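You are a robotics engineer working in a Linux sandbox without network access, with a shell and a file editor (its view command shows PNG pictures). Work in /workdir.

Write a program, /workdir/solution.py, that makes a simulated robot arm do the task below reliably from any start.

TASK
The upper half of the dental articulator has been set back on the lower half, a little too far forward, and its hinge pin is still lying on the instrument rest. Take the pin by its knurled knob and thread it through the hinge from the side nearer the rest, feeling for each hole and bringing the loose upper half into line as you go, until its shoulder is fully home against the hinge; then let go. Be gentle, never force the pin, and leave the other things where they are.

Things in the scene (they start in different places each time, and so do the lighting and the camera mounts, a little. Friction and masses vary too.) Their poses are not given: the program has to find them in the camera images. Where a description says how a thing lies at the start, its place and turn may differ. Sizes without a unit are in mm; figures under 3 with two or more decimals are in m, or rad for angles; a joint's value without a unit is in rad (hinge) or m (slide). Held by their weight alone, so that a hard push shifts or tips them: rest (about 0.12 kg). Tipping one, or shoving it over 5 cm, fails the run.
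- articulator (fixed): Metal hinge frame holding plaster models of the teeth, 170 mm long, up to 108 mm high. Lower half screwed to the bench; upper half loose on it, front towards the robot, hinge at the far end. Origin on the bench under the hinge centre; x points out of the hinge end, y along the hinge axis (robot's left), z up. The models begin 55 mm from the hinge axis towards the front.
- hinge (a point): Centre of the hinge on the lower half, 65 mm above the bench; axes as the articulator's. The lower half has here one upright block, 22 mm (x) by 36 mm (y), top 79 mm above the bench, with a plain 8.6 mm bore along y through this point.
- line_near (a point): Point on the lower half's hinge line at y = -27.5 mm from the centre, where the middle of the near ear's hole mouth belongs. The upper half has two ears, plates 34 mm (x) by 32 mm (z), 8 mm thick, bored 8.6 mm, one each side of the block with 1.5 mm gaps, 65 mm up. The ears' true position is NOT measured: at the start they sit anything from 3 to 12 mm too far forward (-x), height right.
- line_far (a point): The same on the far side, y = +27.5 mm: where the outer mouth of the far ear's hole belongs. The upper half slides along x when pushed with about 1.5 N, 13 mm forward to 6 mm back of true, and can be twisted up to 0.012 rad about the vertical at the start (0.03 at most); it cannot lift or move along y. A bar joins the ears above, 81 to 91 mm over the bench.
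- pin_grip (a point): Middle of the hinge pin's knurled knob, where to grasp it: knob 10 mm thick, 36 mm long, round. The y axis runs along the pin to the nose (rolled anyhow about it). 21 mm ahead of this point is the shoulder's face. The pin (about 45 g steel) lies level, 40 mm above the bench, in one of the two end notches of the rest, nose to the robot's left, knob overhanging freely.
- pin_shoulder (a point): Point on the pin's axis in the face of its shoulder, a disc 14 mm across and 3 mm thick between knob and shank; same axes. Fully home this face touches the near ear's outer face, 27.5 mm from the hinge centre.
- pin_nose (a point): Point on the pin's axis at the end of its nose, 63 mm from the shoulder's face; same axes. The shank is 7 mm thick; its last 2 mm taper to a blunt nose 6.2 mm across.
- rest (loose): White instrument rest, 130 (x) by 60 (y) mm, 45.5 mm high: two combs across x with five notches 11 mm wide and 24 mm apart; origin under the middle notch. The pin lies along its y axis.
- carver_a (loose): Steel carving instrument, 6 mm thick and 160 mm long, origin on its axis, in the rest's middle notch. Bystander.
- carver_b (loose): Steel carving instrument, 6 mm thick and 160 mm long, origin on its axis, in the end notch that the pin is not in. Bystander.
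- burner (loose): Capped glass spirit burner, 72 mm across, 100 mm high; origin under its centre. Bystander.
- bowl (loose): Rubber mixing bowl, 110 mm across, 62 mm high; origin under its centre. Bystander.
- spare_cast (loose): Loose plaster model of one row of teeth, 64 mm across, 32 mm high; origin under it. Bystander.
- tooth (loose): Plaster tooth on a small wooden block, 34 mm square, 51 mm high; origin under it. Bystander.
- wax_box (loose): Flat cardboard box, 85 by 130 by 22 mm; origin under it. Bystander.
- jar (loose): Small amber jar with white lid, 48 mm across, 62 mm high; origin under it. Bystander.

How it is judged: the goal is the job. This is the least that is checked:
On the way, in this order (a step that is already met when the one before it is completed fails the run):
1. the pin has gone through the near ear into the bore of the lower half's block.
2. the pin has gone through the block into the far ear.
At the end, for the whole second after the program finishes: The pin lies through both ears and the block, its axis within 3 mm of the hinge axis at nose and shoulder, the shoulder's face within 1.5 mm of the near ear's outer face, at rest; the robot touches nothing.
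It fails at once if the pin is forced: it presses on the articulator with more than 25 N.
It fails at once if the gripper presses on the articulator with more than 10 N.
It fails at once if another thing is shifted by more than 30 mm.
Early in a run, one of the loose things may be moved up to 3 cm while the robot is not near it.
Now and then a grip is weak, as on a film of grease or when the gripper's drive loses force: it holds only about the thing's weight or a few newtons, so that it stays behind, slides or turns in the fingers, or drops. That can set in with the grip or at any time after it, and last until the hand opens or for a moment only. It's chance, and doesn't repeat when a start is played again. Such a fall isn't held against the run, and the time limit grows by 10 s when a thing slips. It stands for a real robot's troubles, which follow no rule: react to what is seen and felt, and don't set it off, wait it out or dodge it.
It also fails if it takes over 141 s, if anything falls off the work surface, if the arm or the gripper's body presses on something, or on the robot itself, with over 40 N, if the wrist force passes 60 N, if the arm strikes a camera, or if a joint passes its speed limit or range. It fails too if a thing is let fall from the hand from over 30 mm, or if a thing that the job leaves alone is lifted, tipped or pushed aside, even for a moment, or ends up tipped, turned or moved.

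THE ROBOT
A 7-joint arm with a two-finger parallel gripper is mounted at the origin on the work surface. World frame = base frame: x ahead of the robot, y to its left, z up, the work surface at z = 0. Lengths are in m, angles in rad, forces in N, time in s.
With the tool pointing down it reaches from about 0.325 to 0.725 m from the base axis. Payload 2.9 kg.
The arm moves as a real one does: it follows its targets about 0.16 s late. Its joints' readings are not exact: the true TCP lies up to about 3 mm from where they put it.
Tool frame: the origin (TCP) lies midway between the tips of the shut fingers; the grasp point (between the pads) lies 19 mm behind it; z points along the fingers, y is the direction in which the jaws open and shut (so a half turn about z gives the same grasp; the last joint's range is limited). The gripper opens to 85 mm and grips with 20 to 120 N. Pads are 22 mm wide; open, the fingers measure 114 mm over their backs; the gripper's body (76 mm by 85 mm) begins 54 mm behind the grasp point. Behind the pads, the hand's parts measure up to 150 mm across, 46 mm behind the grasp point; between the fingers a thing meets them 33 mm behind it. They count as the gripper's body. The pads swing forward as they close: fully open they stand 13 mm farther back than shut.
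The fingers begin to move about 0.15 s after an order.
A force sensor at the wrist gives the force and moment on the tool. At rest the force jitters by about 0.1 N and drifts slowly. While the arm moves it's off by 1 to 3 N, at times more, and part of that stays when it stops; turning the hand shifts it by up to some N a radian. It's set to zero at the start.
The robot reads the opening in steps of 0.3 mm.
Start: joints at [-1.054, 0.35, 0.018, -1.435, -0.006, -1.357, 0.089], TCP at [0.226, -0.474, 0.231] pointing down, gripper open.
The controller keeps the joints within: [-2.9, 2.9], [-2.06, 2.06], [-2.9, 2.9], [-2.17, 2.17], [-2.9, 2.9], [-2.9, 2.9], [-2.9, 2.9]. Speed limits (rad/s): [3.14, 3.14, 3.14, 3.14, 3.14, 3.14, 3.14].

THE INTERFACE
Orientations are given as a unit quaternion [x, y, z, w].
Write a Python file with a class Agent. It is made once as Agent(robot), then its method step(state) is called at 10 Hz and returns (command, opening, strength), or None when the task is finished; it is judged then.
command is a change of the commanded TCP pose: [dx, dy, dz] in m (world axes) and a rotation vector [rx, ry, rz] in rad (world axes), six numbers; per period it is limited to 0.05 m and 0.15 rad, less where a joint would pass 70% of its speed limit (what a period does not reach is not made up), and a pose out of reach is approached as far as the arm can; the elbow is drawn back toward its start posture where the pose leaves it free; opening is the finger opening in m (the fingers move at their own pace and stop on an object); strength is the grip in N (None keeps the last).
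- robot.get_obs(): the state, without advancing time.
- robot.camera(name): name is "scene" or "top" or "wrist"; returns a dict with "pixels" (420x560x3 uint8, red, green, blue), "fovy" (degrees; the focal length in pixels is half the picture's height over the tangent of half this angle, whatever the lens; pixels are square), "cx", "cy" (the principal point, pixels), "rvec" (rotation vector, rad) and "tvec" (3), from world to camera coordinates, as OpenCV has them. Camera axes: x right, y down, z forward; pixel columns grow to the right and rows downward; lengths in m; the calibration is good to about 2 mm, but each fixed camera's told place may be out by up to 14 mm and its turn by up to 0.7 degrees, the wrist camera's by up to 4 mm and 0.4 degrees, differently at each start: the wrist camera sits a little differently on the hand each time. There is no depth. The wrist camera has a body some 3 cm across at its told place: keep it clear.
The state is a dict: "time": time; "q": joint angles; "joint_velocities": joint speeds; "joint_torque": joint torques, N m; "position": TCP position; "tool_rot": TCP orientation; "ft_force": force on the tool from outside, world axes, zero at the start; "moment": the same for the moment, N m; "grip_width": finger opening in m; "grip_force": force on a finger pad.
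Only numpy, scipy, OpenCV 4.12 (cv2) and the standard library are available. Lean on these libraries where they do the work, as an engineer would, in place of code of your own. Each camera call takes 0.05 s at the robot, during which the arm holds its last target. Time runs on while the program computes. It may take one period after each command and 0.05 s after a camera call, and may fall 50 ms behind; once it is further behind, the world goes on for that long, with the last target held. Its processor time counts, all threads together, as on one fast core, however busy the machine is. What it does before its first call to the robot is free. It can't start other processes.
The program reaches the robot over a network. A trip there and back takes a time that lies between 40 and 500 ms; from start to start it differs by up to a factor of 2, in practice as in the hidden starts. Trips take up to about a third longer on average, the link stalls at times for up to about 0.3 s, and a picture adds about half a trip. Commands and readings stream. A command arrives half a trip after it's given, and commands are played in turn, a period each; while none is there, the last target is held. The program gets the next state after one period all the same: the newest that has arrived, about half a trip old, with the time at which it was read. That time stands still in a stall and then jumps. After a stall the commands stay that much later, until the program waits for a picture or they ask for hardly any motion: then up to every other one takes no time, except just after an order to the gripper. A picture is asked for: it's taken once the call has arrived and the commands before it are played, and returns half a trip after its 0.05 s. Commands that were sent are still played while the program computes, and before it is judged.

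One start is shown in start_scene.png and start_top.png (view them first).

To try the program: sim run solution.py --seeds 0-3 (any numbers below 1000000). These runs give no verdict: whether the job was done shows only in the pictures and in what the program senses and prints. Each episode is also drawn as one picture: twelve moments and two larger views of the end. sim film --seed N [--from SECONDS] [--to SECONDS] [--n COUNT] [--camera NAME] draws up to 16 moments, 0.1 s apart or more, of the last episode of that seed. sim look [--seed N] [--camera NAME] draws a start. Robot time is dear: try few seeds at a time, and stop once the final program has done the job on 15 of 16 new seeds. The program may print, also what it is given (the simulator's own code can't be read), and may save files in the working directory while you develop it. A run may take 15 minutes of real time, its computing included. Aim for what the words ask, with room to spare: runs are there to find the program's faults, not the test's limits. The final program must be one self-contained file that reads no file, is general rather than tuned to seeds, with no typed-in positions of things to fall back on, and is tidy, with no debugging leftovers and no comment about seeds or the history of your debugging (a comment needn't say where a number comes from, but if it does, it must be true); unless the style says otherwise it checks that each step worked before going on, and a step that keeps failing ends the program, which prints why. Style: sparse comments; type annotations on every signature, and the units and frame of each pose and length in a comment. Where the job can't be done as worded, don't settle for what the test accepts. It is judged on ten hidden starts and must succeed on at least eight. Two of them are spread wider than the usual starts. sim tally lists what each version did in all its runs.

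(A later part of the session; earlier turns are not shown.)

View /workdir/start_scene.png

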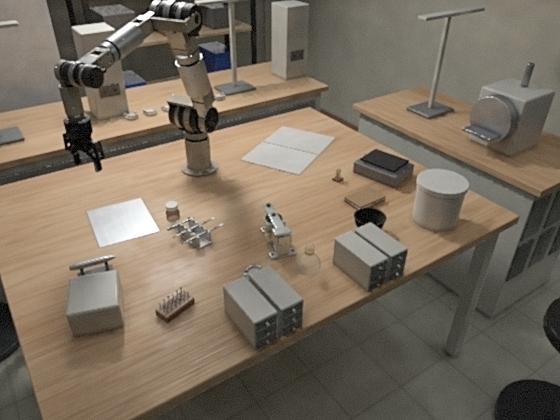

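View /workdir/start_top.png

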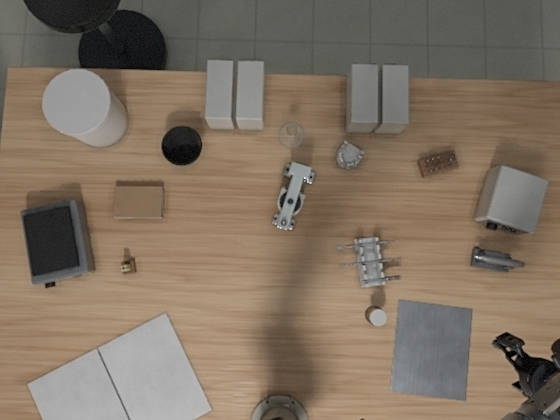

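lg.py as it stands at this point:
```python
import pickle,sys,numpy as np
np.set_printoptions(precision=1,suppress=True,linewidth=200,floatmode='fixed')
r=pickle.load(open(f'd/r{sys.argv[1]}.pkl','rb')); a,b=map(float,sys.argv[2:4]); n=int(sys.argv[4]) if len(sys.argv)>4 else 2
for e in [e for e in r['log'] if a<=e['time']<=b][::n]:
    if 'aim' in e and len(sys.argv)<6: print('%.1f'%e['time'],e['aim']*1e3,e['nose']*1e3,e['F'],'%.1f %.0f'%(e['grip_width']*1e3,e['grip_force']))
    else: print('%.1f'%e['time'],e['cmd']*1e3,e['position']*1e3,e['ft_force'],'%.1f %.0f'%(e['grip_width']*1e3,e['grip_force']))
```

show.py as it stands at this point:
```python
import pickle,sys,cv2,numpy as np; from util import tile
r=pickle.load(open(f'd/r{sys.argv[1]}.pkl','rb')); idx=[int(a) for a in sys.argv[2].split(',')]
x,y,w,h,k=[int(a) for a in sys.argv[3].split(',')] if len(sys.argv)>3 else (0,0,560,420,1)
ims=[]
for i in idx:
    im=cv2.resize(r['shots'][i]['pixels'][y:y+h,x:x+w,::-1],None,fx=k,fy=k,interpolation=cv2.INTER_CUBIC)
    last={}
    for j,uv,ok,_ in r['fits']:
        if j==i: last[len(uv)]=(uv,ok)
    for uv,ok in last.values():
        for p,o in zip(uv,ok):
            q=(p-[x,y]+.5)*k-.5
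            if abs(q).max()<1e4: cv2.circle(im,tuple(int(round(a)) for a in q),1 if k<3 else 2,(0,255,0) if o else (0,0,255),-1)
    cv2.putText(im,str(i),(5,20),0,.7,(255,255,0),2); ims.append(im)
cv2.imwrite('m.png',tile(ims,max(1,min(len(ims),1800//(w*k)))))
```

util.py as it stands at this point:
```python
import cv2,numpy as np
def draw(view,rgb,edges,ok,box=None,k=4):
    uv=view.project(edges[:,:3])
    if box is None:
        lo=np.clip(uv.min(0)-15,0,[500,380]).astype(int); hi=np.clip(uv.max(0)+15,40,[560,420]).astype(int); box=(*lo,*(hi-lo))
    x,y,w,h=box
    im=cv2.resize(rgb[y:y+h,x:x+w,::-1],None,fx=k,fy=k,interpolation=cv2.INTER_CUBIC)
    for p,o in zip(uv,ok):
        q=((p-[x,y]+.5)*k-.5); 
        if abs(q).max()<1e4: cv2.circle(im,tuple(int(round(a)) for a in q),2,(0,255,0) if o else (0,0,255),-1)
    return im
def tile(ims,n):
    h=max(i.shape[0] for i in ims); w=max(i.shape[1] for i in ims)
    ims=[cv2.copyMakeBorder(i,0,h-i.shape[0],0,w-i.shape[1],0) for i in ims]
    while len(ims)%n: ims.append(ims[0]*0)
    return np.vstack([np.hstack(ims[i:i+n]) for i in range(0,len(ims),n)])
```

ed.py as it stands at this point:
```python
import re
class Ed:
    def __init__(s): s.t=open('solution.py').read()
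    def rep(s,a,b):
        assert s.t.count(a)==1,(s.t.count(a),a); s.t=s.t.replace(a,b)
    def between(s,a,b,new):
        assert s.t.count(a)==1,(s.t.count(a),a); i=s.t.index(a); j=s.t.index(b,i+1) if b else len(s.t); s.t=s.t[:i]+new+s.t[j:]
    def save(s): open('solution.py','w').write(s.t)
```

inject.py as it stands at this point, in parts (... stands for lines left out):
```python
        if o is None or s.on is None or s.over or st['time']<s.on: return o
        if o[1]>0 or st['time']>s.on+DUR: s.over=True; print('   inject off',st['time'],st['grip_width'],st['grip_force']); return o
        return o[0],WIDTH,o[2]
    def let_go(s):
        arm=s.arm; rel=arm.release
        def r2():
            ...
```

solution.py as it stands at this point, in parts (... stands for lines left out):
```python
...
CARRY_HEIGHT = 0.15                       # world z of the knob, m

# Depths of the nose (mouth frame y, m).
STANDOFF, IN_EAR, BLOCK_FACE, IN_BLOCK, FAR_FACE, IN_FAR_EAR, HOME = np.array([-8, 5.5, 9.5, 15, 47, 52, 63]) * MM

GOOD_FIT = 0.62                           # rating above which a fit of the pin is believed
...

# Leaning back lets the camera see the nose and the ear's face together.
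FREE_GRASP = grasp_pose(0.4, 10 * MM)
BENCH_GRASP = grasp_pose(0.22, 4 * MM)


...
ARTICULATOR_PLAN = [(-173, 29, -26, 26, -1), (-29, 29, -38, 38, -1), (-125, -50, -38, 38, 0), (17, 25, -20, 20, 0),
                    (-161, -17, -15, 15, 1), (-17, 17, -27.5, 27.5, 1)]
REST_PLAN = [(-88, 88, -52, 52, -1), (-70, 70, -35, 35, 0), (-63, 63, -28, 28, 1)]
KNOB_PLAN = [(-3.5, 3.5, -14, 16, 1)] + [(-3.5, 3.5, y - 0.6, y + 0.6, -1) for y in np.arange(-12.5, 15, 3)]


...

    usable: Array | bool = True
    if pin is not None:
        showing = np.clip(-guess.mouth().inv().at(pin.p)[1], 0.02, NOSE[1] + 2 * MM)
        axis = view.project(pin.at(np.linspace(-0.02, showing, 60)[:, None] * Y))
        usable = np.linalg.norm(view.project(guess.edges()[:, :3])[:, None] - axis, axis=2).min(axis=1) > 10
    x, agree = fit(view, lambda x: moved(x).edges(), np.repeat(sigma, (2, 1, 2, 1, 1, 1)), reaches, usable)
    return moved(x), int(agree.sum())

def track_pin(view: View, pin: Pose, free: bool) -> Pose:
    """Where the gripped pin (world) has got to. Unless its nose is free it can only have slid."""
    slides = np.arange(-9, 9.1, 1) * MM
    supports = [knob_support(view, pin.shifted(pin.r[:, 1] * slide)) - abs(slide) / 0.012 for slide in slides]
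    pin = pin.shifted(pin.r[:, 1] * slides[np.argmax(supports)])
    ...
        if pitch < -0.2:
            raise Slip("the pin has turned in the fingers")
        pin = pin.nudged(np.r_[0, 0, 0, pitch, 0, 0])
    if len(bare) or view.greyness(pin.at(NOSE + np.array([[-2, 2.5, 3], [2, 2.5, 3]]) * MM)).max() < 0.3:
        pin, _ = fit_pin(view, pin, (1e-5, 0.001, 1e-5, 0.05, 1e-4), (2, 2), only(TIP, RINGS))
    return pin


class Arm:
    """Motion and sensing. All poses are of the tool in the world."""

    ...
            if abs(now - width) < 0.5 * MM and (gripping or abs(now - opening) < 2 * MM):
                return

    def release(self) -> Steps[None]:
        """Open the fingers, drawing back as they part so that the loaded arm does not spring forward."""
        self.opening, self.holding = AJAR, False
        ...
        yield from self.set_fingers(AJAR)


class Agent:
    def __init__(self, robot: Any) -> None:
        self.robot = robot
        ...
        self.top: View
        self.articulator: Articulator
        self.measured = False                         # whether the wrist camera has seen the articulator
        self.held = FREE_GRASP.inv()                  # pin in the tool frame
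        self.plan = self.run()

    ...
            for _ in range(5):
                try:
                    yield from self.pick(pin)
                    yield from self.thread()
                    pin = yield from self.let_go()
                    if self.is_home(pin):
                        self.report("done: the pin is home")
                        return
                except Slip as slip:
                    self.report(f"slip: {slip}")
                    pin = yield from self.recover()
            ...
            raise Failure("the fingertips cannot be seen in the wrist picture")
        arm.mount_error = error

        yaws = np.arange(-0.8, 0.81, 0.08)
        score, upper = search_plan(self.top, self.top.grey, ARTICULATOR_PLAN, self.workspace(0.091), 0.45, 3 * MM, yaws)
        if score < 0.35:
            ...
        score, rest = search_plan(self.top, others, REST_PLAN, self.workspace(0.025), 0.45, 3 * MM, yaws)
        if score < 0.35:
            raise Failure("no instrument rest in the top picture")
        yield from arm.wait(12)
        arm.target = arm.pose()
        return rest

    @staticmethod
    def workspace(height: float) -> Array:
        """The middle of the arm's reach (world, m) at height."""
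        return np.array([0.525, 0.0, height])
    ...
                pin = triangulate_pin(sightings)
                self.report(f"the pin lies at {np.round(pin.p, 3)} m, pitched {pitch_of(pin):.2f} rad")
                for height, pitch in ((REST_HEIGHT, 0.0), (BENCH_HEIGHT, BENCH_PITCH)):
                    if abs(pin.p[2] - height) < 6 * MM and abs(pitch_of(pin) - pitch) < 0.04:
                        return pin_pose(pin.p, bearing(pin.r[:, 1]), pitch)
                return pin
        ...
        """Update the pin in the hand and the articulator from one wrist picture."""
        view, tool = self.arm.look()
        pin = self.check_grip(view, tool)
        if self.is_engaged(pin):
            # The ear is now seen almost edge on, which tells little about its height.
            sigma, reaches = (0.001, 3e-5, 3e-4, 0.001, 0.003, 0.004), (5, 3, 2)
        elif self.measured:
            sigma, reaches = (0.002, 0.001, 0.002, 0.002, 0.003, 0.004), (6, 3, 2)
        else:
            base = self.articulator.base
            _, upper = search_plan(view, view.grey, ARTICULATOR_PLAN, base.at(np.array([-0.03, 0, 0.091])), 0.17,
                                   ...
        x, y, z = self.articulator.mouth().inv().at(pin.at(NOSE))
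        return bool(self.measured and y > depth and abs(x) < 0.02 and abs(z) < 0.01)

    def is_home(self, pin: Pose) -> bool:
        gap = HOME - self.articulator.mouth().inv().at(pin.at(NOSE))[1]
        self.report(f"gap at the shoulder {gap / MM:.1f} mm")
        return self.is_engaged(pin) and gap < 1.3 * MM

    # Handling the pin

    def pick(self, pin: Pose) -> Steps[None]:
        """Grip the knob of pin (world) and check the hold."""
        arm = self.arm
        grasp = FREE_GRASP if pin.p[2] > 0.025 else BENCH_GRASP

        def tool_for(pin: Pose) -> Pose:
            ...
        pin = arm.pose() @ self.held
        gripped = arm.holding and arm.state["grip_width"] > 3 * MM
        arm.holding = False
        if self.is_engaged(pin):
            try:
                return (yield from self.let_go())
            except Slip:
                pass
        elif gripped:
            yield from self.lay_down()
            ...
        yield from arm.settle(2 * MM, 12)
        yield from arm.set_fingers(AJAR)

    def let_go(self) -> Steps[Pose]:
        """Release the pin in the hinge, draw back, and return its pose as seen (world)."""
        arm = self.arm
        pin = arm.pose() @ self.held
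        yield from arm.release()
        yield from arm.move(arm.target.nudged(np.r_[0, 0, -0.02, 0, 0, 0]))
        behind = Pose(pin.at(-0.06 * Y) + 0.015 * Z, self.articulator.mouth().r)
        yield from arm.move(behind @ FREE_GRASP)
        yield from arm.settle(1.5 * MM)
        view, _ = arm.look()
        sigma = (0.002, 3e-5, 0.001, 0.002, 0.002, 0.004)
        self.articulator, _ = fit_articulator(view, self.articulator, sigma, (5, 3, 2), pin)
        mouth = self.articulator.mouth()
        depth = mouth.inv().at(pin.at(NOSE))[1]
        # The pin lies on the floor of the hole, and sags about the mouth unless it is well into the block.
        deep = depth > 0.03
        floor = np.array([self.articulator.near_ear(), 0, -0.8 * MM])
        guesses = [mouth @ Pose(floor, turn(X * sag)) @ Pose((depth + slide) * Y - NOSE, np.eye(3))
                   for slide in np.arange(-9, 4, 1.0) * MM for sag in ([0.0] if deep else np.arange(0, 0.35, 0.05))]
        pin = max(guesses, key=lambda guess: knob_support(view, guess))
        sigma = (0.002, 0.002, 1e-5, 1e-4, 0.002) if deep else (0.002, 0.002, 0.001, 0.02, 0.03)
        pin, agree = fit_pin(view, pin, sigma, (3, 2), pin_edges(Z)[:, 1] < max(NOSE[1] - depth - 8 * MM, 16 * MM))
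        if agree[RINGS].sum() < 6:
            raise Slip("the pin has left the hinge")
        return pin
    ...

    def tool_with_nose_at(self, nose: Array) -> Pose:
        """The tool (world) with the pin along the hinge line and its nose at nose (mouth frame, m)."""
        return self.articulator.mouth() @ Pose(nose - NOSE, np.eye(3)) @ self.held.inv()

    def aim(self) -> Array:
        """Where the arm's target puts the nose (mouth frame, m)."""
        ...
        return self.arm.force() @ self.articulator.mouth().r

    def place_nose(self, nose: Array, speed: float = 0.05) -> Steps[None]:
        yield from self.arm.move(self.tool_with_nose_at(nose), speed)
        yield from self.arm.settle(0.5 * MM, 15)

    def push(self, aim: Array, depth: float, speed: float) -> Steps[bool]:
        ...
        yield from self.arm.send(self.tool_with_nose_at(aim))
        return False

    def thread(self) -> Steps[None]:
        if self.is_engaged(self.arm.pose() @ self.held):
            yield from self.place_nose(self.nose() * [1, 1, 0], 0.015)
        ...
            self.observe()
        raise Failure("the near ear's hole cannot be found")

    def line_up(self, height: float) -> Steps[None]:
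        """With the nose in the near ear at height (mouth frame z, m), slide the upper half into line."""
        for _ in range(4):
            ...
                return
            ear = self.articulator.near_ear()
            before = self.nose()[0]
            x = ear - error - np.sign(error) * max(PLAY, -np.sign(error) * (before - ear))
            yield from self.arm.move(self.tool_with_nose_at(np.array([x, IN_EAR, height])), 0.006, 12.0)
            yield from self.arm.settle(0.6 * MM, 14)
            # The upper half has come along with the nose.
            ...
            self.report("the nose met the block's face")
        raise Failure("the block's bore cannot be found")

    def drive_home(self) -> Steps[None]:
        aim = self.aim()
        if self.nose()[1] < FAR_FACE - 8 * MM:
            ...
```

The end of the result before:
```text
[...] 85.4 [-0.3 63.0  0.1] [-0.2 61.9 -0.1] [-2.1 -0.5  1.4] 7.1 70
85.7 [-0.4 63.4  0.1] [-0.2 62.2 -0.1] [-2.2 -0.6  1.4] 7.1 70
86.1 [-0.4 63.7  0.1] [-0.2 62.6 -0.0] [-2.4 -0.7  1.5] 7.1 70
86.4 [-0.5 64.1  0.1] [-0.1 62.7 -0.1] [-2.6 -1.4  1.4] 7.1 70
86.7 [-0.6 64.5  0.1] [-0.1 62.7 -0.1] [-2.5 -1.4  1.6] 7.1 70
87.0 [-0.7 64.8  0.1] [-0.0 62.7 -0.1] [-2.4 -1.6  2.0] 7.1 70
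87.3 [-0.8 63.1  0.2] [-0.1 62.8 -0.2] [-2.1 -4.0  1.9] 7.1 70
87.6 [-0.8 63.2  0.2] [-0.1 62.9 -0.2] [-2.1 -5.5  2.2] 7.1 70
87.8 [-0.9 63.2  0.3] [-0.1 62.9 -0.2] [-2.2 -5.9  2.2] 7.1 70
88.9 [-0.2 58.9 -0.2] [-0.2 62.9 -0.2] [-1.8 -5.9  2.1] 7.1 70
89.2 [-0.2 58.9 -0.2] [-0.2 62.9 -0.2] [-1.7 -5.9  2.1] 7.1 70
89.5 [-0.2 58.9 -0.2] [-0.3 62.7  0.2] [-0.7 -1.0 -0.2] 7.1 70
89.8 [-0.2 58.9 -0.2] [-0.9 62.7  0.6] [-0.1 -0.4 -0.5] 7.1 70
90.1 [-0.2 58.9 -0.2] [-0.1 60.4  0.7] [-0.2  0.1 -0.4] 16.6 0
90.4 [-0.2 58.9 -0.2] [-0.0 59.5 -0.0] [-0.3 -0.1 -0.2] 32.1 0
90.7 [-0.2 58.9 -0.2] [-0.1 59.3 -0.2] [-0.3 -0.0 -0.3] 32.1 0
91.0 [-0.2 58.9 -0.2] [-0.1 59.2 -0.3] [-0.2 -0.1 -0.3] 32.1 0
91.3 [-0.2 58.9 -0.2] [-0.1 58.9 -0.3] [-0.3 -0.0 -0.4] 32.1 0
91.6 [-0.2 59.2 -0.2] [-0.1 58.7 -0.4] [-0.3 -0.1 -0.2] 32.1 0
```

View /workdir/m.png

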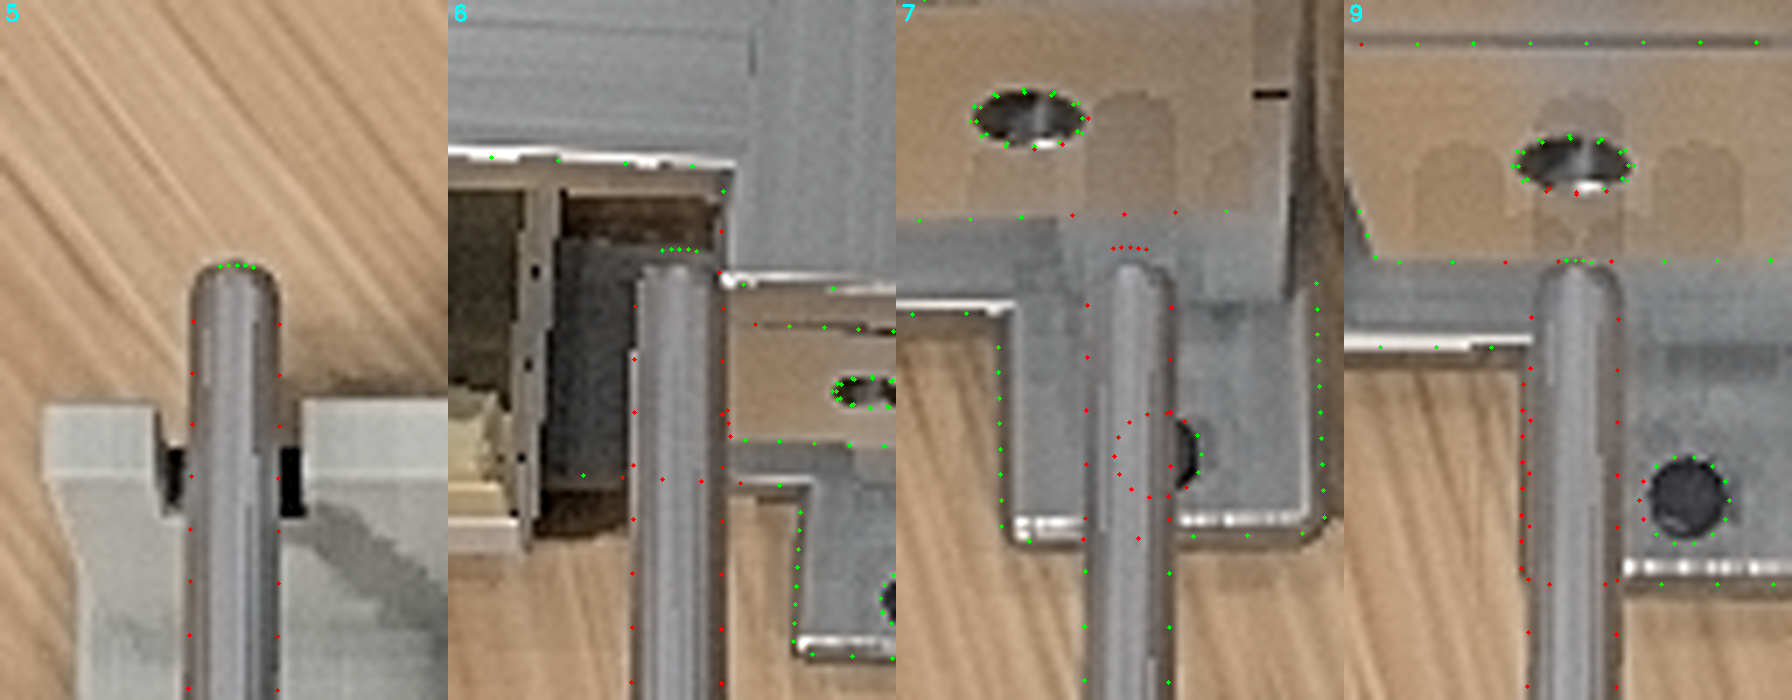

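```bash
cd /workdir; python3 lg.py 23635 22 36 4; sim film --seed 11 --from 23 --to 33 --n 4 --camera scene; python3 show.py 23635 1,6,7,9
```

View /workdir/m.png

```text
22.4 [-24.9 -27.4  82.6] [-25.6 -28.0  86.5] [ 0.1 -0.1 -0.4] 7.1 69
22.9 [-19.6 -22.6  54.5] [-25.6 -28.0  86.5] [ 0.0 -0.1 -0.4] 7.1 69
23.3 [-13.1 -16.6  19.6] [-21.6 -26.2  75.9] [ 0.3 -0.2 -0.9] 7.1 69
23.7 [-10.2 -14.0   4.0] [-17.6 -20.9  45.6] [-0.2 -0.1 -0.2] 7.1 69
24.1 [-10.2 -10.3   1.6] [-12.0 -15.5  13.9] [ 0.3  0.2 -0.8] 7.1 69
24.5 [-10.2  -8.0  -0.0] [ -7.3 -14.5   5.7] [-0.3 -0.7  7.7] 7.1 72
24.9 [-10.2  -8.0  -0.0] [ -4.3 -15.2   4.5] [ 1.3 -2.6 19.1] 7.1 79
25.3 [-10.2  -8.0  -0.0] [ -3.5 -14.6   4.2] [ 2.4 -3.7 23.7] 7.1 81
25.7 [-10.2  -8.0  -0.0] [ -3.6 -14.6   4.1] [ 2.5 -3.8 25.7] 7.1 82
26.9 [-9.7 -7.8  0.7] [ -2.8 -14.4   5.1] [ 2.7 -4.0 28.0] 7.1 84
27.3 [-10.2  -8.0  -0.0] [ -2.8 -14.3   5.1] [ 2.7 -4.1 28.0] 7.1 84
27.7 [-10.2  -8.0  -0.0] [ -2.5 -14.6   5.0] [ 2.8 -3.9 27.8] 7.1 84
28.0 [-10.2  -8.0  -0.0] [ -2.3 -14.6   5.0] [ 3.0 -3.7 27.6] 7.1 84
28.4 [-10.2  -8.0  -0.0] [ -2.2 -14.7   5.0] [ 2.9 -3.7 27.7] 7.1 84
28.8 [-10.2  -8.0  -0.0] [ -2.0 -14.7   5.0] [ 2.8 -3.6 27.6] 7.1 83
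29.2 [-10.2  -8.0  -0.0] [ -1.9 -14.8   5.0] [-0.0  0.0 -0.0] 7.1 83
29.7 [-10.2  -8.0  -0.0] [ -1.9 -14.8   4.9] [ 0.1 -0.0  0.0] 7.1 83
30.1 [-10.2  -8.0  -0.0] [ -1.8 -14.8   4.9] [-0.0  0.0 -0.1] 7.1 83
30.4 [-10.2  -8.0  -0.0] [ -1.7 -14.8   4.9] [-0.1 -0.1 -0.1] 7.1 83
30.9 [-10.2  -8.0  -0.0] [ -1.7 -14.8   4.9] [-0.0 -0.0 -0.1] 7.1 83
31.3 [-10.2  -8.0  -0.0] [ -1.6 -14.9   4.9] [ 0.0 -0.0 -0.0] 7.1 83
31.6 [-10.2 -14.9  -0.0] [ -1.6 -14.9   4.9] [ 0.1  0.1 -0.2] 7.1 83
32.8 [-10.2 -13.1   0.1] [-10.7 -13.0  -0.5] [ -2.9   3.3 -28.1] 7.1 69
33.2 [-10.2  -8.0  -0.0] [-10.9 -14.4  -0.4] [ -2.8   3.2 -28.2] 7.1 69
33.6 [-10.2  -8.0  -0.0] [-10.0 -13.3  -0.3] [ -2.8   3.0 -28.3] 7.1 69
34.0 [-10.2  -8.0  -0.0] [-9.3 -8.6 -0.6] [ -2.7   3.1 -27.7] 7.1 69
34.4 [-10.2  -8.0  -0.0] [-10.2  -8.2  -0.4] [ -3.0   3.4 -27.8] 7.1 69
35.6 [-10.4  -8.0   0.2] [-10.3  -7.5  -2.3] [ -3.0   3.5 -27.9] 7.1 69
36.0 [-10.3  -8.0   1.4] [-10.3  -7.4  -2.2] [ -2.8   3.4 -27.9] 7.1 69
picture: /workdir/pics/part_0_11.png
```

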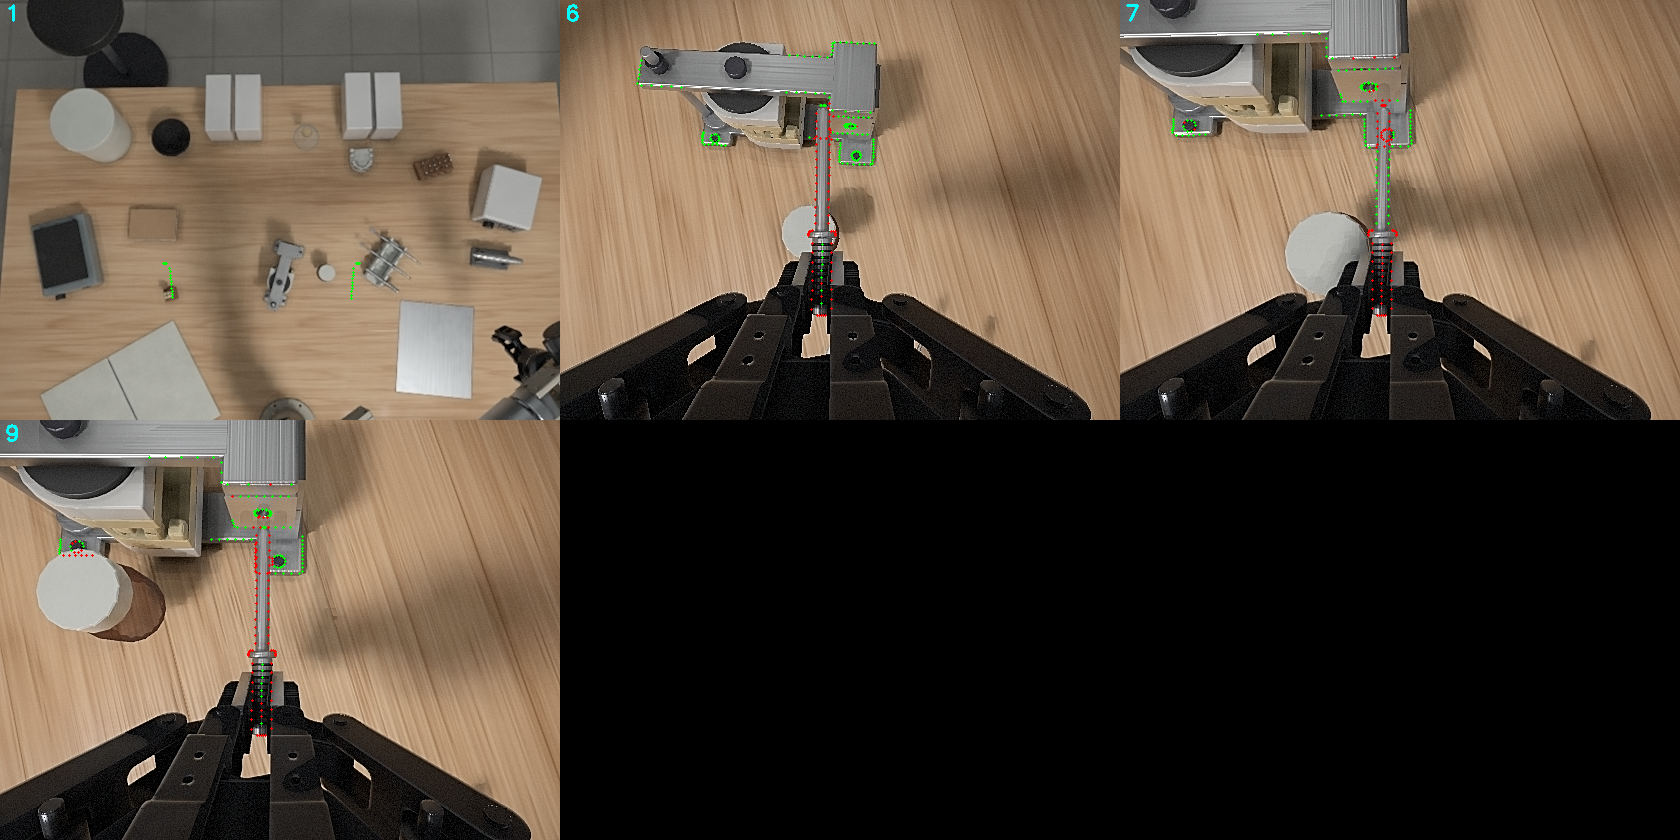

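```bash
cd /workdir; mkdir -p looks; time (for s in $(seq 11 70); do f=$(sim look --seed $s --camera top | sed 's/picture: //'); mv $f looks/$s.png; done); python3 -c "
import cv2,numpy as np; from util import tile
ims=[]
for s in range(11,71):
    im=cv2.imread(f'looks/{s}.png')[100:340,170:430].copy(); cv2.putText(im,str(s),(3,235),0,.6,(255,0,0),2); ims.append(im)
cv2.imwrite('m.png',tile(ims[:30],6));cv2.imwrite('m2.png',tile(ims[30:],6))"
```

View /workdir/m.png

View /workdir/m2.png

```text

real	3m27.768s
user	0m2.816s
sys	0m0.806s
```

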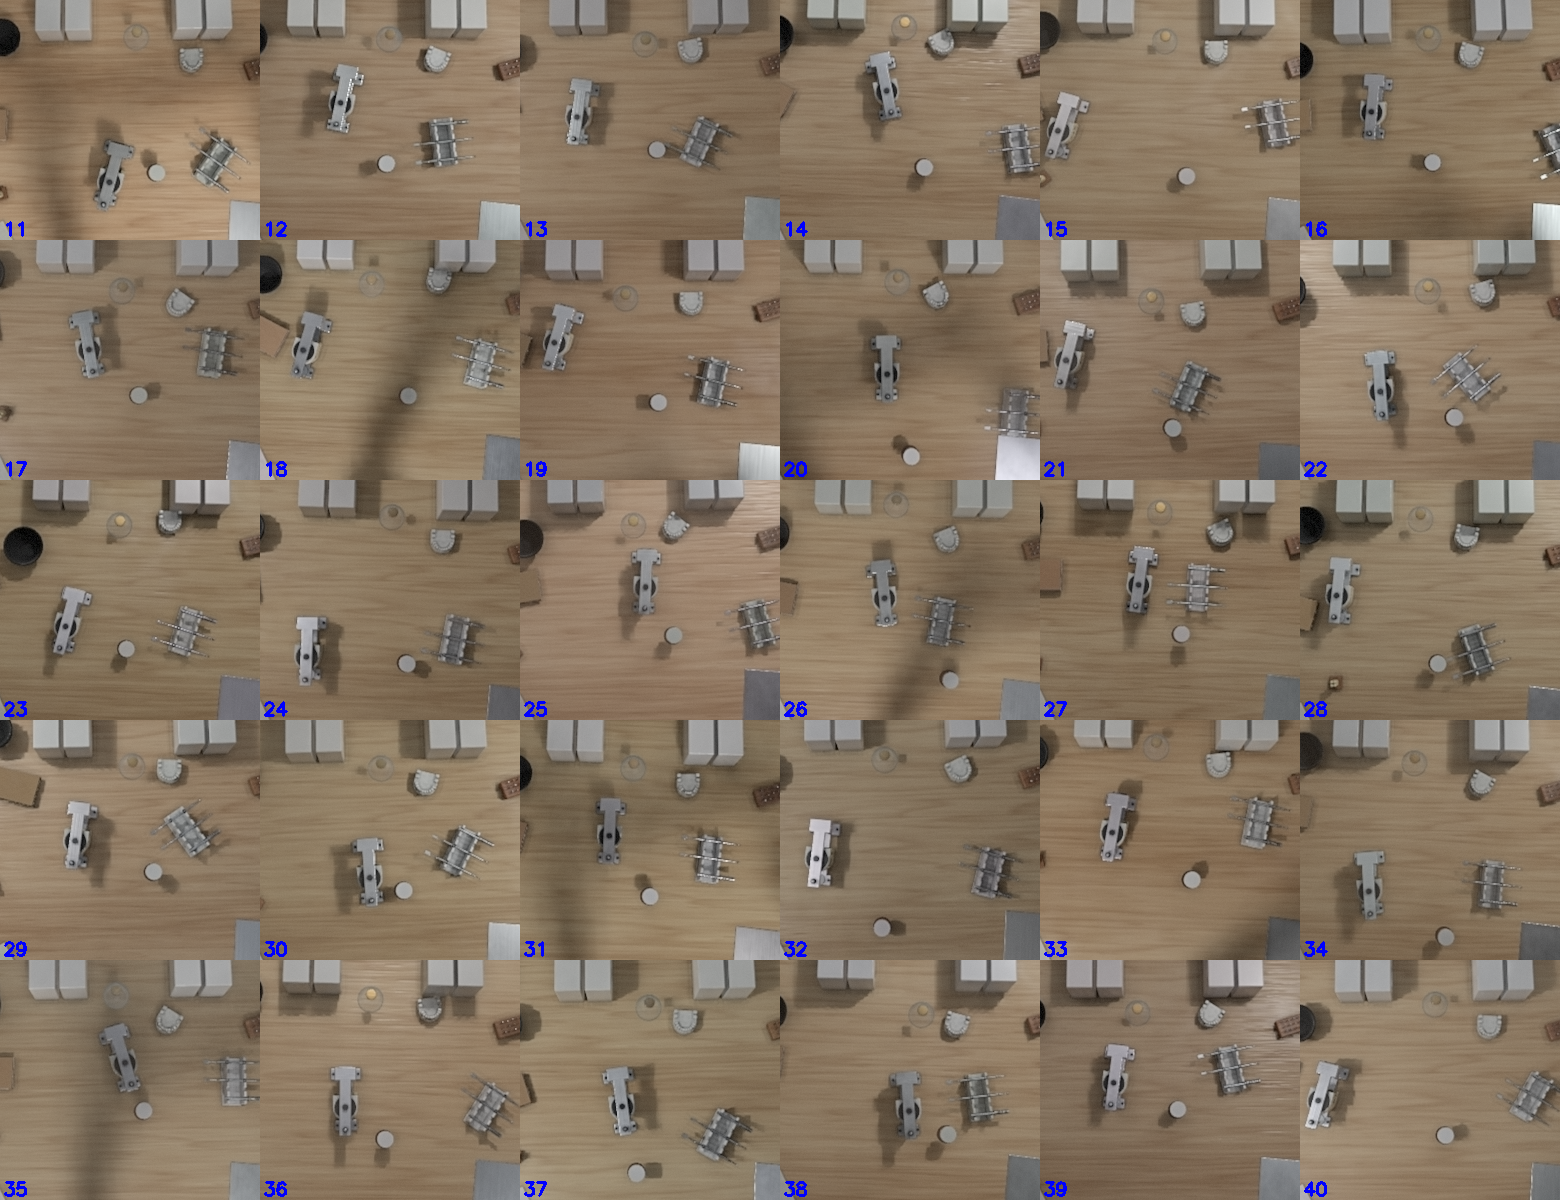

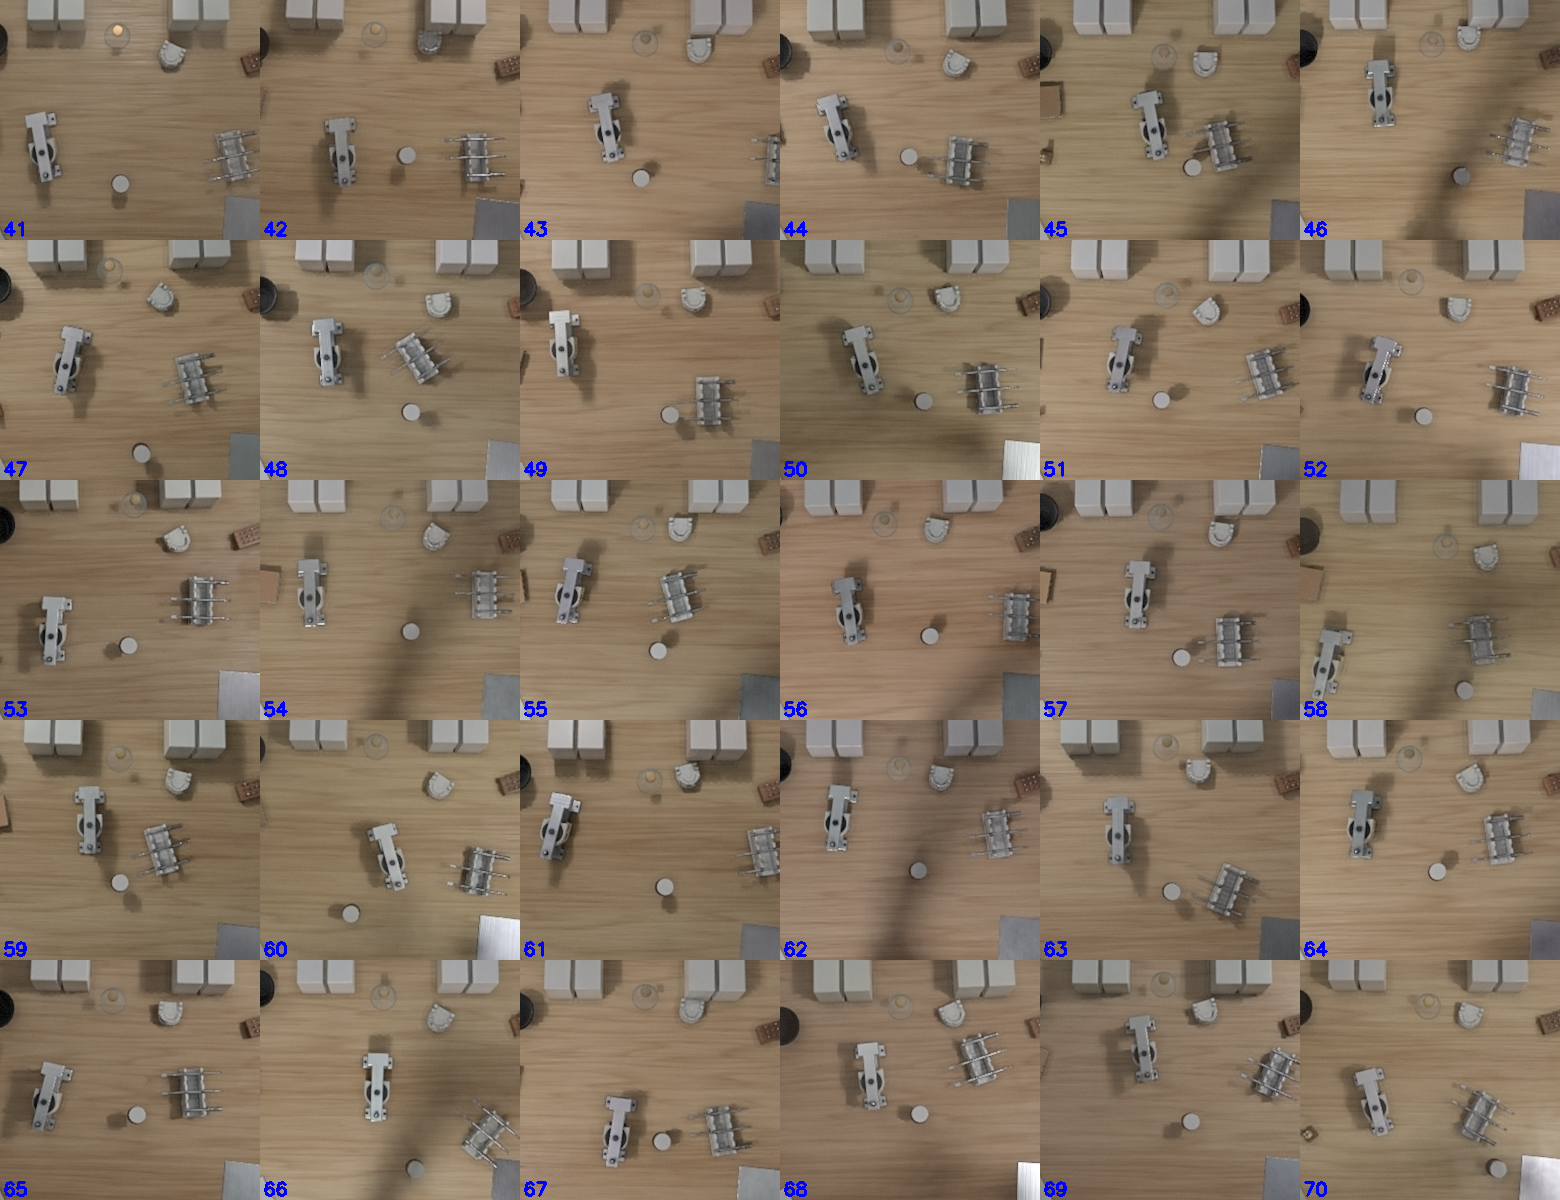

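```bash
cd /workdir; cat > p7.py <<'E'
from ed import Ed
e=Ed()
e.rep('''BENCH_GRASP = grasp_pose(0.22, 4 * MM)''','''# This one reaches hardly lower than the pin itself.
SHALLOW_GRASP = grasp_pose(0.25, 3.8 * MM)''')
e.rep("grasp = FREE_GRASP if pin.p[2] > 0.025 else BENCH_GRASP","grasp = SHALLOW_GRASP if pin.p[2] < 0.025 or self.jar_in_way else FREE_GRASP")
e.rep("KNOB_PLAN =","JAR_PLAN = [(-36, 36, -36, 36, -1), (-25, 25, -25, 25, 0), (-20, 20, -11, 11, 1), (-11, 11, -20, 20, 1)]\nKNOB_PLAN =")
e.rep("        self.held = FREE_GRASP.inv() ","        self.jar_in_way = False                       # whether the jar stands where the hand must pass\n        self.held = FREE_GRASP.inv() ")
e.between("        yaws = np.arange(-0.8, 0.81, 0.08)","        yield from arm.wait(12)","        rest = self.read_top_view()\n")
e.rep('''    @staticmethod
    def workspace''','''    def read_top_view(self) -> Pose:
        """Place the articulator and the jar roughly, and return the rest (world)."""
        def find(name: str, patches: Sequence[Patch], height: float) -> Pose:
            score, pose = search_plan(self.top, grey, patches, self.workspace(height), 0.45, 3 * MM,
                                      np.arange(-0.96, 0.97, 0.08))
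            if score < 0.4:
                raise Failure(f"no {name} in the top picture")
            x0, x1, y0, y1, _ = patches[0]
            outline = pose.at(np.array([[x0, y0, 0], [x1, y0, 0], [x1, y1, 0], [x0, y1, 0]]) * MM)
            cv2.fillConvexPoly(grey, np.int32(self.top.project(outline)), 0.0)
            return pose

        grey = self.top.grey.copy()
        rest = find("instrument rest", REST_PLAN, 0.025)
        upper = find("articulator", ARTICULATOR_PLAN, 0.091)
        self.articulator = Articulator(upper.shifted(-0.091 * Z), 0.0, 0.0)
        base = self.articulator.base
        score, lid = search_plan(self.top, grey, JAR_PLAN, base.at(np.array([0, -0.11, 0.062])), 0.12, 3 * MM, np.zeros(1))
        x, y, _ = base.inv().at(lid.p)
        self.jar_in_way = bool(score > 0.6 and abs(x) < 0.058 and abs(y + 0.11) < 0.06)
        if self.jar_in_way:
            self.report("the jar is in the way: going in with the knob raised")
        return rest

    @staticmethod
    def workspace''')
e.rep('''        return self.articulator.mouth() @ Pose(nose - NOSE, np.eye(3)) @ self.held.inv()
''','''        # Over the jar the pin slopes as far as its room in the holes allows.
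        slope = min(0.13, 1.1 * MM / max(nose[1], MM)) * np.clip((0.045 - nose[1]) / 0.015, 0, 1) * self.jar_in_way
        return self.articulator.mouth() @ Pose(nose, turn(-X * slope)) @ Pose(-NOSE, np.eye(3)) @ self.held.inv()
''')
e.rep("slides = np.arange(-9, 9.1, 1) * MM","slides = np.arange(-13, 7) * MM")
e.between("    if len(bare) or view.greyness(","class Arm:",'''    around = np.array([[-8, -2, 0], [8, -2, 0], [-2, 2.5, 3], [2, 2.5, 3]]) * MM
    if view.greyness(pin.at(NOSE + around)).max() < 0.4:
        pin, _ = fit_pin(view, pin, (1e-5, 0.001, 1e-5, 0.05, 1e-4), (2, 2), only(TIP, RINGS))
    elif len(bare):
        raise Slip("the nose has sunk")
    return pin


''')
e.rep("showing = np.clip(-guess.mouth().inv().at(pin.p)[1], 0.02, NOSE[1] + 2 * MM)","showing = np.clip(-guess.mouth().inv().at(pin.p)[1], 0.02, NOSE[1])")
e.rep(".min(axis=1) > 10",".min(axis=1) > 9")
e.between("    def release(","class Agent:",'''    def release(self, along: Array) -> Steps[None]:
        """Open the fingers. A loaded arm would spring forward (along, world), so it first eases off."""
        load = max(0.0, -self.force() @ along)
        self.holding = False
        yield from self.send(Pose(self.pose().p - along * min(0.45 * load, 3.2) * MM, self.target.r))
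        yield from self.wait(2)
        yield from self.set_fingers(AJAR)


''')
e.between("    def let_go(","        if agree[RINGS].sum() < 6",'''    def let_go(self) -> Steps[Pose]:
        """Release the pin in the hinge and return its pose as then seen (world)."""
        arm = self.arm
        mouth = self.articulator.mouth()
        x, depth, z = self.nose()
        yield from arm.release(mouth.r[:, 1])
        yield from arm.settle(MM, 8)
        view, _ = arm.look()
        # The pin drops to the floor of the hole, and sags about the mouth unless it is well into the block.
        deep = depth > 0.03
        floor = np.array([x if deep else self.articulator.near_ear(), 0, z * deep - 0.8 * MM])
        guesses = [mouth @ Pose(floor, turn(X * sag)) @ Pose((depth + slide) * Y - NOSE, np.eye(3))
                   for slide in np.arange(-12, 4) * MM for sag in ([0.0] if deep else np.arange(0, 0.35, 0.05))]
        pin = max(guesses, key=lambda guess: knob_support(view, guess))
        sigma = (0.002, 0.002, 1e-5, 1e-4, 0.002) if deep else (0.003, 0.002, 0.002, 0.02, 0.03)
        pin, agree = fit_pin(view, pin, sigma, (6, 3, 2) if not deep else (3, 2),
                             pin_edges(Z)[:, 1] < max(NOSE[1] - depth - 8 * MM, 16 * MM))
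''')
e.between("    def is_home(","    # Handling the pin","")
e.between("                    yield from self.thread()\n","                except Slip as slip",'''                    seat = yield from self.thread()
                    pin = yield from self.let_go()
                    gap = seat - self.articulator.mouth().inv().at(pin.at(NOSE))[1]
                    self.report(f"let go; the pin is {gap / MM:.1f} mm short of where it was felt to seat")
                    if gap < 0.9 * MM:
                        yield from self.arm.move(self.arm.target.nudged(np.r_[0, 0, -0.05, 0, 0, 0]), 0.08)
                        yield from self.arm.settle(2 * MM)
                        self.report("done: the pin is home")
                        return
''')
e.rep('''        if self.is_engaged(pin):
            try:
''','''        if self.is_engaged(pin):
            if gripped and self.nose()[1] < BLOCK_FACE:
                # The ear only holds the pin by itself when the nose is right through.
                yield from self.push(np.array([self.articulator.near_ear(), 0, 0]), BLOCK_FACE + 3 * MM, 0.004)
            try:
''')
e.between("    def thread(","    def line_up",'''    def thread(self) -> Steps[float]:
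        """Take the gripped pin home from wherever it is; returns the depth (m) at which it seated."""
        if self.is_engaged(self.arm.pose() @ self.held):
            if self.nose()[1] < 0.03:
                yield from self.place_nose(self.nose() * [1, 1, 0], 0.015)
        else:
            yield from self.approach()
            yield from self.enter_ear()
        if self.nose()[1] < IN_BLOCK - 2 * MM:
            yield from self.enter_block()
        return (yield from self.drive_home())

    def approach(self) -> Steps[None]:
        """Carry the pin over, look with bare bench behind the nose, and come down towards the near ear."""
        arm = self.arm
        above = CARRY_HEIGHT - MOUTH[2]
        yield from arm.move(self.tool_with_nose_at(np.array([0.045, -0.025, above])))
        yield from arm.settle(2 * MM)
        self.observe()
        yield from arm.move(self.tool_with_nose_at(np.array([self.articulator.near_ear(), -0.014, 0.04])), 0.15)
        if not (yield from arm.move(self.tool_with_nose_at(np.array([self.articulator.near_ear(), -0.012, 0.012])), 0.05, 6.0)):
            raise Failure("something is in the way beside the hinge")

    def sight_hole(self) -> Steps[None]:
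        """Look from where the nose stands out against the ear's face, just below the hole."""
        level = self.tool_with_nose_at(STANDOFF * Y)
        ray = (self.articulator.mouth().at(STANDOFF * Y) - (level @ self.arm.mount).p) @ self.articulator.mouth().r
        rise = np.clip(STANDOFF * ray[2] / ray[1] - 12 * MM, 0, 0.03)
        yield from self.place_nose(np.array([self.articulator.near_ear(), STANDOFF, rise]), 0.02)
        self.observe()

    def enter_ear(self) -> Steps[None]:
        for dx, dz in np.array([(0, 0), (0, 1.4), (0, -1.4), (0, 2.8), (0, -2.8), (1.4, 0), (-1.4, 0)]) * MM:
            yield from self.sight_hole()
            aim = np.array([self.articulator.near_ear() + dx, STANDOFF, dz])
            yield from self.place_nose(aim, 0.02)
            yield from self.arm.tare()
            yield from self.push(aim, IN_EAR, 0.004)
            yield from self.arm.wait(2)
            self.observe()
            if self.nose()[1] > 3 * MM:
                self.report(f"in the near ear, {-self.articulator.near_ear() / MM:.1f} mm too far forward")
                return
            self.report("the nose met the ear's face")
            yield from self.arm.move(self.tool_with_nose_at(np.array([aim[0], STANDOFF, dz])))
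        raise Failure("the near ear's hole cannot be found")

''')
e.rep('''        yield from self.arm.move(self.tool_with_nose_at(nose), speed)
''','''        """Put the nose at nose (mouth frame, m); a hard knock on the way ends the job."""
        if not (yield from self.arm.move(self.tool_with_nose_at(nose), speed, 14.0)):
            raise Failure("the hand has met something beside the hinge")
''')
e.rep("            x = ear - error - np.sign(error) * max(PLAY, -np.sign(error) * (before - ear))\n",
"            x = ear - error - np.sign(error) * np.clip(-np.sign(error) * (before - ear), PLAY, 4 * MM)\n")
e.between("    def drive_home",None,'''    def drive_home(self) -> Steps[float]:
        """Go through the far ear until the shoulder is felt; returns the depth (m) of the nose."""
        aim, last = self.aim(), 0.0
        if self.nose()[1] < FAR_FACE - 8 * MM:
            yield from self.push(aim, FAR_FACE - 4 * MM, 0.010)
        for dx, dz in np.array([(0, 0), (-1, 0), (1, 0), (-2, 0), (2, 0), (0, 1), (0, -1)]) * MM:
            trial = aim + [dx, 0, dz]
            if dx or dz:
                trial[1] = self.nose()[1] - 4 * MM
                yield from self.place_nose(trial, 0.006)
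            if self.nose()[1] > HOME - 5 * MM or (yield from self.push(trial, HOME - 2 * MM, 0.005)):
                yield from self.push(trial, HOME + 6 * MM, 0.002)
            self.check_grip(*self.arm.look())
            depth = float(self.nose()[1])
            self.report(f"stopped with the nose {depth / MM:.1f} mm in")
            if depth > HOME - 1.2 * MM or (depth > HOME - 3 * MM and abs(depth - last) < 0.4 * MM):
                return depth
            last = depth
        raise Failure("the pin will not go home")
''')
e.rep("abs(pin.p[2] - height) < 6 * MM and abs(pitch_of(pin) - pitch) < 0.04","abs(pin.p[2] - height) < 8 * MM and abs(pitch_of(pin) - pitch) < 0.08")
e.rep("IN_BLOCK, FAR_FACE, IN_FAR_EAR, HOME = np.array([-8, 5.5, 9.5, 15, 47, 52, 63])","IN_BLOCK, FAR_FACE, HOME = np.array([-8, 5.5, 9.5, 15, 47, 63])")
e.save()
E
python3 p7.py; sed -i '/def let_go/,$d' inject.py; cat > t4.py <<'E'
import pickle,time; from solution import *; import solution as S
s1,_=pickle.load(open('d/e1.pkl','rb')); sp=S.search_plan; L=[]
def w(*a):
    s,p=sp(*a); L.append('%.2f (%3d,%3d) %5.2f'%(s,*(a[0].project(p.p)-[170,100]),bearing(p.r[:,0]))); return s,p
S.search_plan=w
for s in range(11,71):
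    a=Agent(None); a.arm.state={'time':0}; a.top=View(dict(s1[0],pixels=cv2.imread(f'looks/{s}.png')[...,::-1]),np.zeros(6)); L.clear(); a.read_top_view(); print(s,' | '.join(L),a.jar_in_way)
E
python3 t4.py
```

```text
   0.0 s  the jar is in the way: going in with the knob raised
11 0.90 (214,162) -0.64 | 0.69 (116,149) -0.24 | 0.92 (156,172)  0.00 True
12 0.92 (183,141)  0.08 | 0.59 ( 85, 71) -0.08 | 0.57 (172, 61)  0.00 False
13 0.94 (178,141) -0.48 | 0.62 ( 61, 85) -0.16 | 0.53 ( 73, 89)  0.00 False
   0.0 s  the jar is in the way: going in with the knob raised
14 0.90 (237,147)  0.08 | 0.58 (103, 59) -0.00 | 0.61 (164, 44)  0.00 True
15 0.88 (234,122)  0.16 | 0.64 ( 28, 99) -0.32 | 0.60 ( 42,106)  0.00 False
16 0.82 (259,148)  0.32 | 0.63 ( 73, 81) -0.08 | 0.55 ( 86, 84)  0.00 False
17 0.95 (211,112) -0.16 | 0.62 ( 86, 77) -0.00 | 0.57 (173, 66)  0.00 False
18 0.92 (220,123) -0.32 | 0.61 ( 50, 79) -0.24 | 0.69 ( 65, 85)  0.00 False
19 0.94 (193,141) -0.24 | 0.63 ( 42, 71) -0.24 | 0.66 ( 56, 77)  0.00 False
20 0.77 (105,118) -0.00 | 0.48 (125,314) -0.00 | 0.49 (216,276)  0.00 False
21 0.95 (148,146) -0.40 | 0.63 ( 34, 87) -0.24 | 0.62 ( 47, 93)  0.00 False
22 0.92 (166,136)  0.72 | 0.61 ( 76,117)  0.08 | 0.56 ( 90,117)  0.00 False
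23 0.90 (185,150) -0.32 | 0.65 ( 72,114) -0.24 | 0.80 (125,170)  0.00 False
24 0.94 (193,159) -0.24 | 0.65 ( 45,143) -0.00 | 0.65 ( 59,143)  0.00 False
25 0.88 (237,143)  0.24 | 0.64 (124, 75) -0.00 | 0.68 (152, 48)  0.00 False
26 0.94 (160,140) -0.16 | 0.64 (101, 87) -0.00 | 0.65 (168, 61)  0.00 False
27 0.90 (157,107) -0.08 | 0.62 (100, 73) -0.00 | 0.57 (176, 54)  0.00 False
28 0.92 (176,168)  0.32 | 0.61 ( 38, 83) -0.08 | 0.69 ( 52, 88)  0.00 False
29 0.93 (186,111)  0.64 | 0.63 ( 78, 87) -0.16 | 0.55 ( 91, 91)  0.00 False
30 0.93 (199,130) -0.48 | 0.64 (110,124) -0.08 | 0.82 (143,170)  0.00 False
31 0.92 (188,139) -0.16 | 0.62 ( 87, 84)  0.08 | 0.60 (164, 62)  0.00 False
32 0.94 (208,152) -0.32 | 0.62 ( 38,105) -0.08 | 0.70 ( 52,109)  0.00 False
33 0.96 (217,102) -0.24 | 0.65 ( 76, 79) -0.16 | 0.60 ( 89, 82)  0.00 False
34 0.90 (191,164) -0.08 | 0.67 ( 65,138)  0.08 | 0.52 ( 78,137)  0.00 False
   0.0 s  the jar is in the way: going in with the knob raised
35 0.93 (233,120) -0.00 | 0.58 (117, 71)  0.24 | 0.63 (165, 63)  0.00 True
36 0.94 (225,146) -0.64 | 0.65 ( 83,113) -0.00 | 0.45 ( 97,113)  0.00 False
37 0.95 (197,174) -0.56 | 0.65 ( 99,114) -0.00 | 0.52 (164, 69)  0.00 False
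38 0.90 (198,136)  0.08 | 0.66 (125,118)  0.08 | 0.56 (175, 70)  0.00 False
39 0.89 (189,108)  0.16 | 0.62 ( 77, 91) -0.16 | 0.51 (137,144)  0.00 False
40 0.95 (230,136) -0.56 | 0.62 ( 25,108) -0.24 | 0.73 ( 41,112)  0.00 False
41 0.90 (233,155)  0.16 | 0.64 ( 36,119)  0.16 | 0.56 ( 49,119)  0.00 False
42 0.90 (216,156) -0.00 | 0.67 ( 77,124)  0.16 | 0.93 (146,155)  0.00 False
43 0.91 (259,160) -0.08 | 0.61 ( 79,101)  0.32 | 0.52 ( 92,100)  0.00 False
44 0.93 (179,159) -0.16 | 0.60 ( 47,103)  0.32 | 0.52 ( 60,101)  0.00 False
45 0.94 (181,146)  0.24 | 0.63 (108, 98)  0.08 | 0.59 (163, 67)  0.00 False
46 0.94 (218,142) -0.24 | 0.59 ( 74, 67)  0.24 | 0.54 ( 77, 21)  0.00 False
47 0.94 (191,138)  0.24 | 0.65 ( 72, 93) -0.24 | 0.49 (156, 59)  0.00 False
48 0.95 (156,117)  0.56 | 0.59 ( 62, 85)  0.08 | 0.61 ( 76, 87)  0.00 False
49 0.95 (188,160) -0.00 | 0.63 ( 39, 76)  0.08 | 0.56 ( 53, 80)  0.00 False
50 0.92 (208,149)  0.08 | 0.63 ( 73, 94)  0.40 | 0.49 ( 86, 91)  0.00 False
51 0.93 (224,134)  0.24 | 0.63 ( 85, 93) -0.24 | 0.59 (162, 74)  0.00 False
52 0.89 (214,151) -0.24 | 0.62 ( 84,105) -0.32 | 0.67 (159, 73)  0.00 False
53 0.91 (201,120) -0.08 | 0.65 ( 52,122) -0.08 | 0.87 (129,165)  0.00 False
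54 0.92 (224,114) -0.08 | 0.60 ( 47, 85)  0.08 | 0.58 ( 61, 87)  0.00 False
55 0.94 (156,117)  0.24 | 0.63 ( 51, 83) -0.16 | 0.63 ( 65, 87)  0.00 False
56 0.94 (236,136) -0.08 | 0.66 ( 63,105)  0.16 | 0.46 ( 76,104)  0.00 False
57 0.94 (188,161) -0.00 | 0.60 ( 96, 87)  0.08 | 0.56 (110, 90)  0.00 False
58 0.93 (180,159)  0.08 | 0.68 ( 31,156) -0.24 | 0.54 ( 46,157)  0.00 False
59 0.95 (160,129)  0.24 | 0.61 ( 85, 72)  0.16 | 0.55 ( 99, 75)  0.00 False
60 0.91 (219,151) -0.24 | 0.66 (124,111)  0.24 | 0.66 (177, 68)  0.00 False
61 0.92 (244,130)  0.16 | 0.62 ( 39, 79) -0.24 | 0.72 ( 52, 85)  0.00 False
62 0.92 (216,113)  0.08 | 0.60 ( 59, 72) -0.16 | 0.51 ( 72, 75)  0.00 False
63 0.95 (186,168) -0.40 | 0.59 ( 73, 83)  0.16 | 0.64 ( 88, 85)  0.00 False
64 0.94 (198,119)  0.08 | 0.59 ( 61, 76) -0.08 | 0.65 ( 74, 82)  0.00 False
65 0.93 (192,132) -0.00 | 0.64 ( 51,108) -0.24 | 0.81 (137,154)  0.00 False
66 0.91 (223,175) -0.72 | 0.63 (114,100)  0.08 | 0.60 (176, 62)  0.00 False
67 0.93 (201,170)  0.16 | 0.66 (102,144) -0.24 | 0.94 (142,180)  0.00 False
68 0.92 (198, 99)  0.32 | 0.62 ( 86, 90)  0.08 | 0.53 (168, 55)  0.00 False
69 0.90 (234,112) -0.48 | 0.61 ( 96, 63)  0.24 | 0.61 (168, 47)  0.00 False
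70 0.93 (179,156) -0.48 | 0.66 ( 66,116)  0.24 | 0.34 ( 78,114)  0.00 False
```

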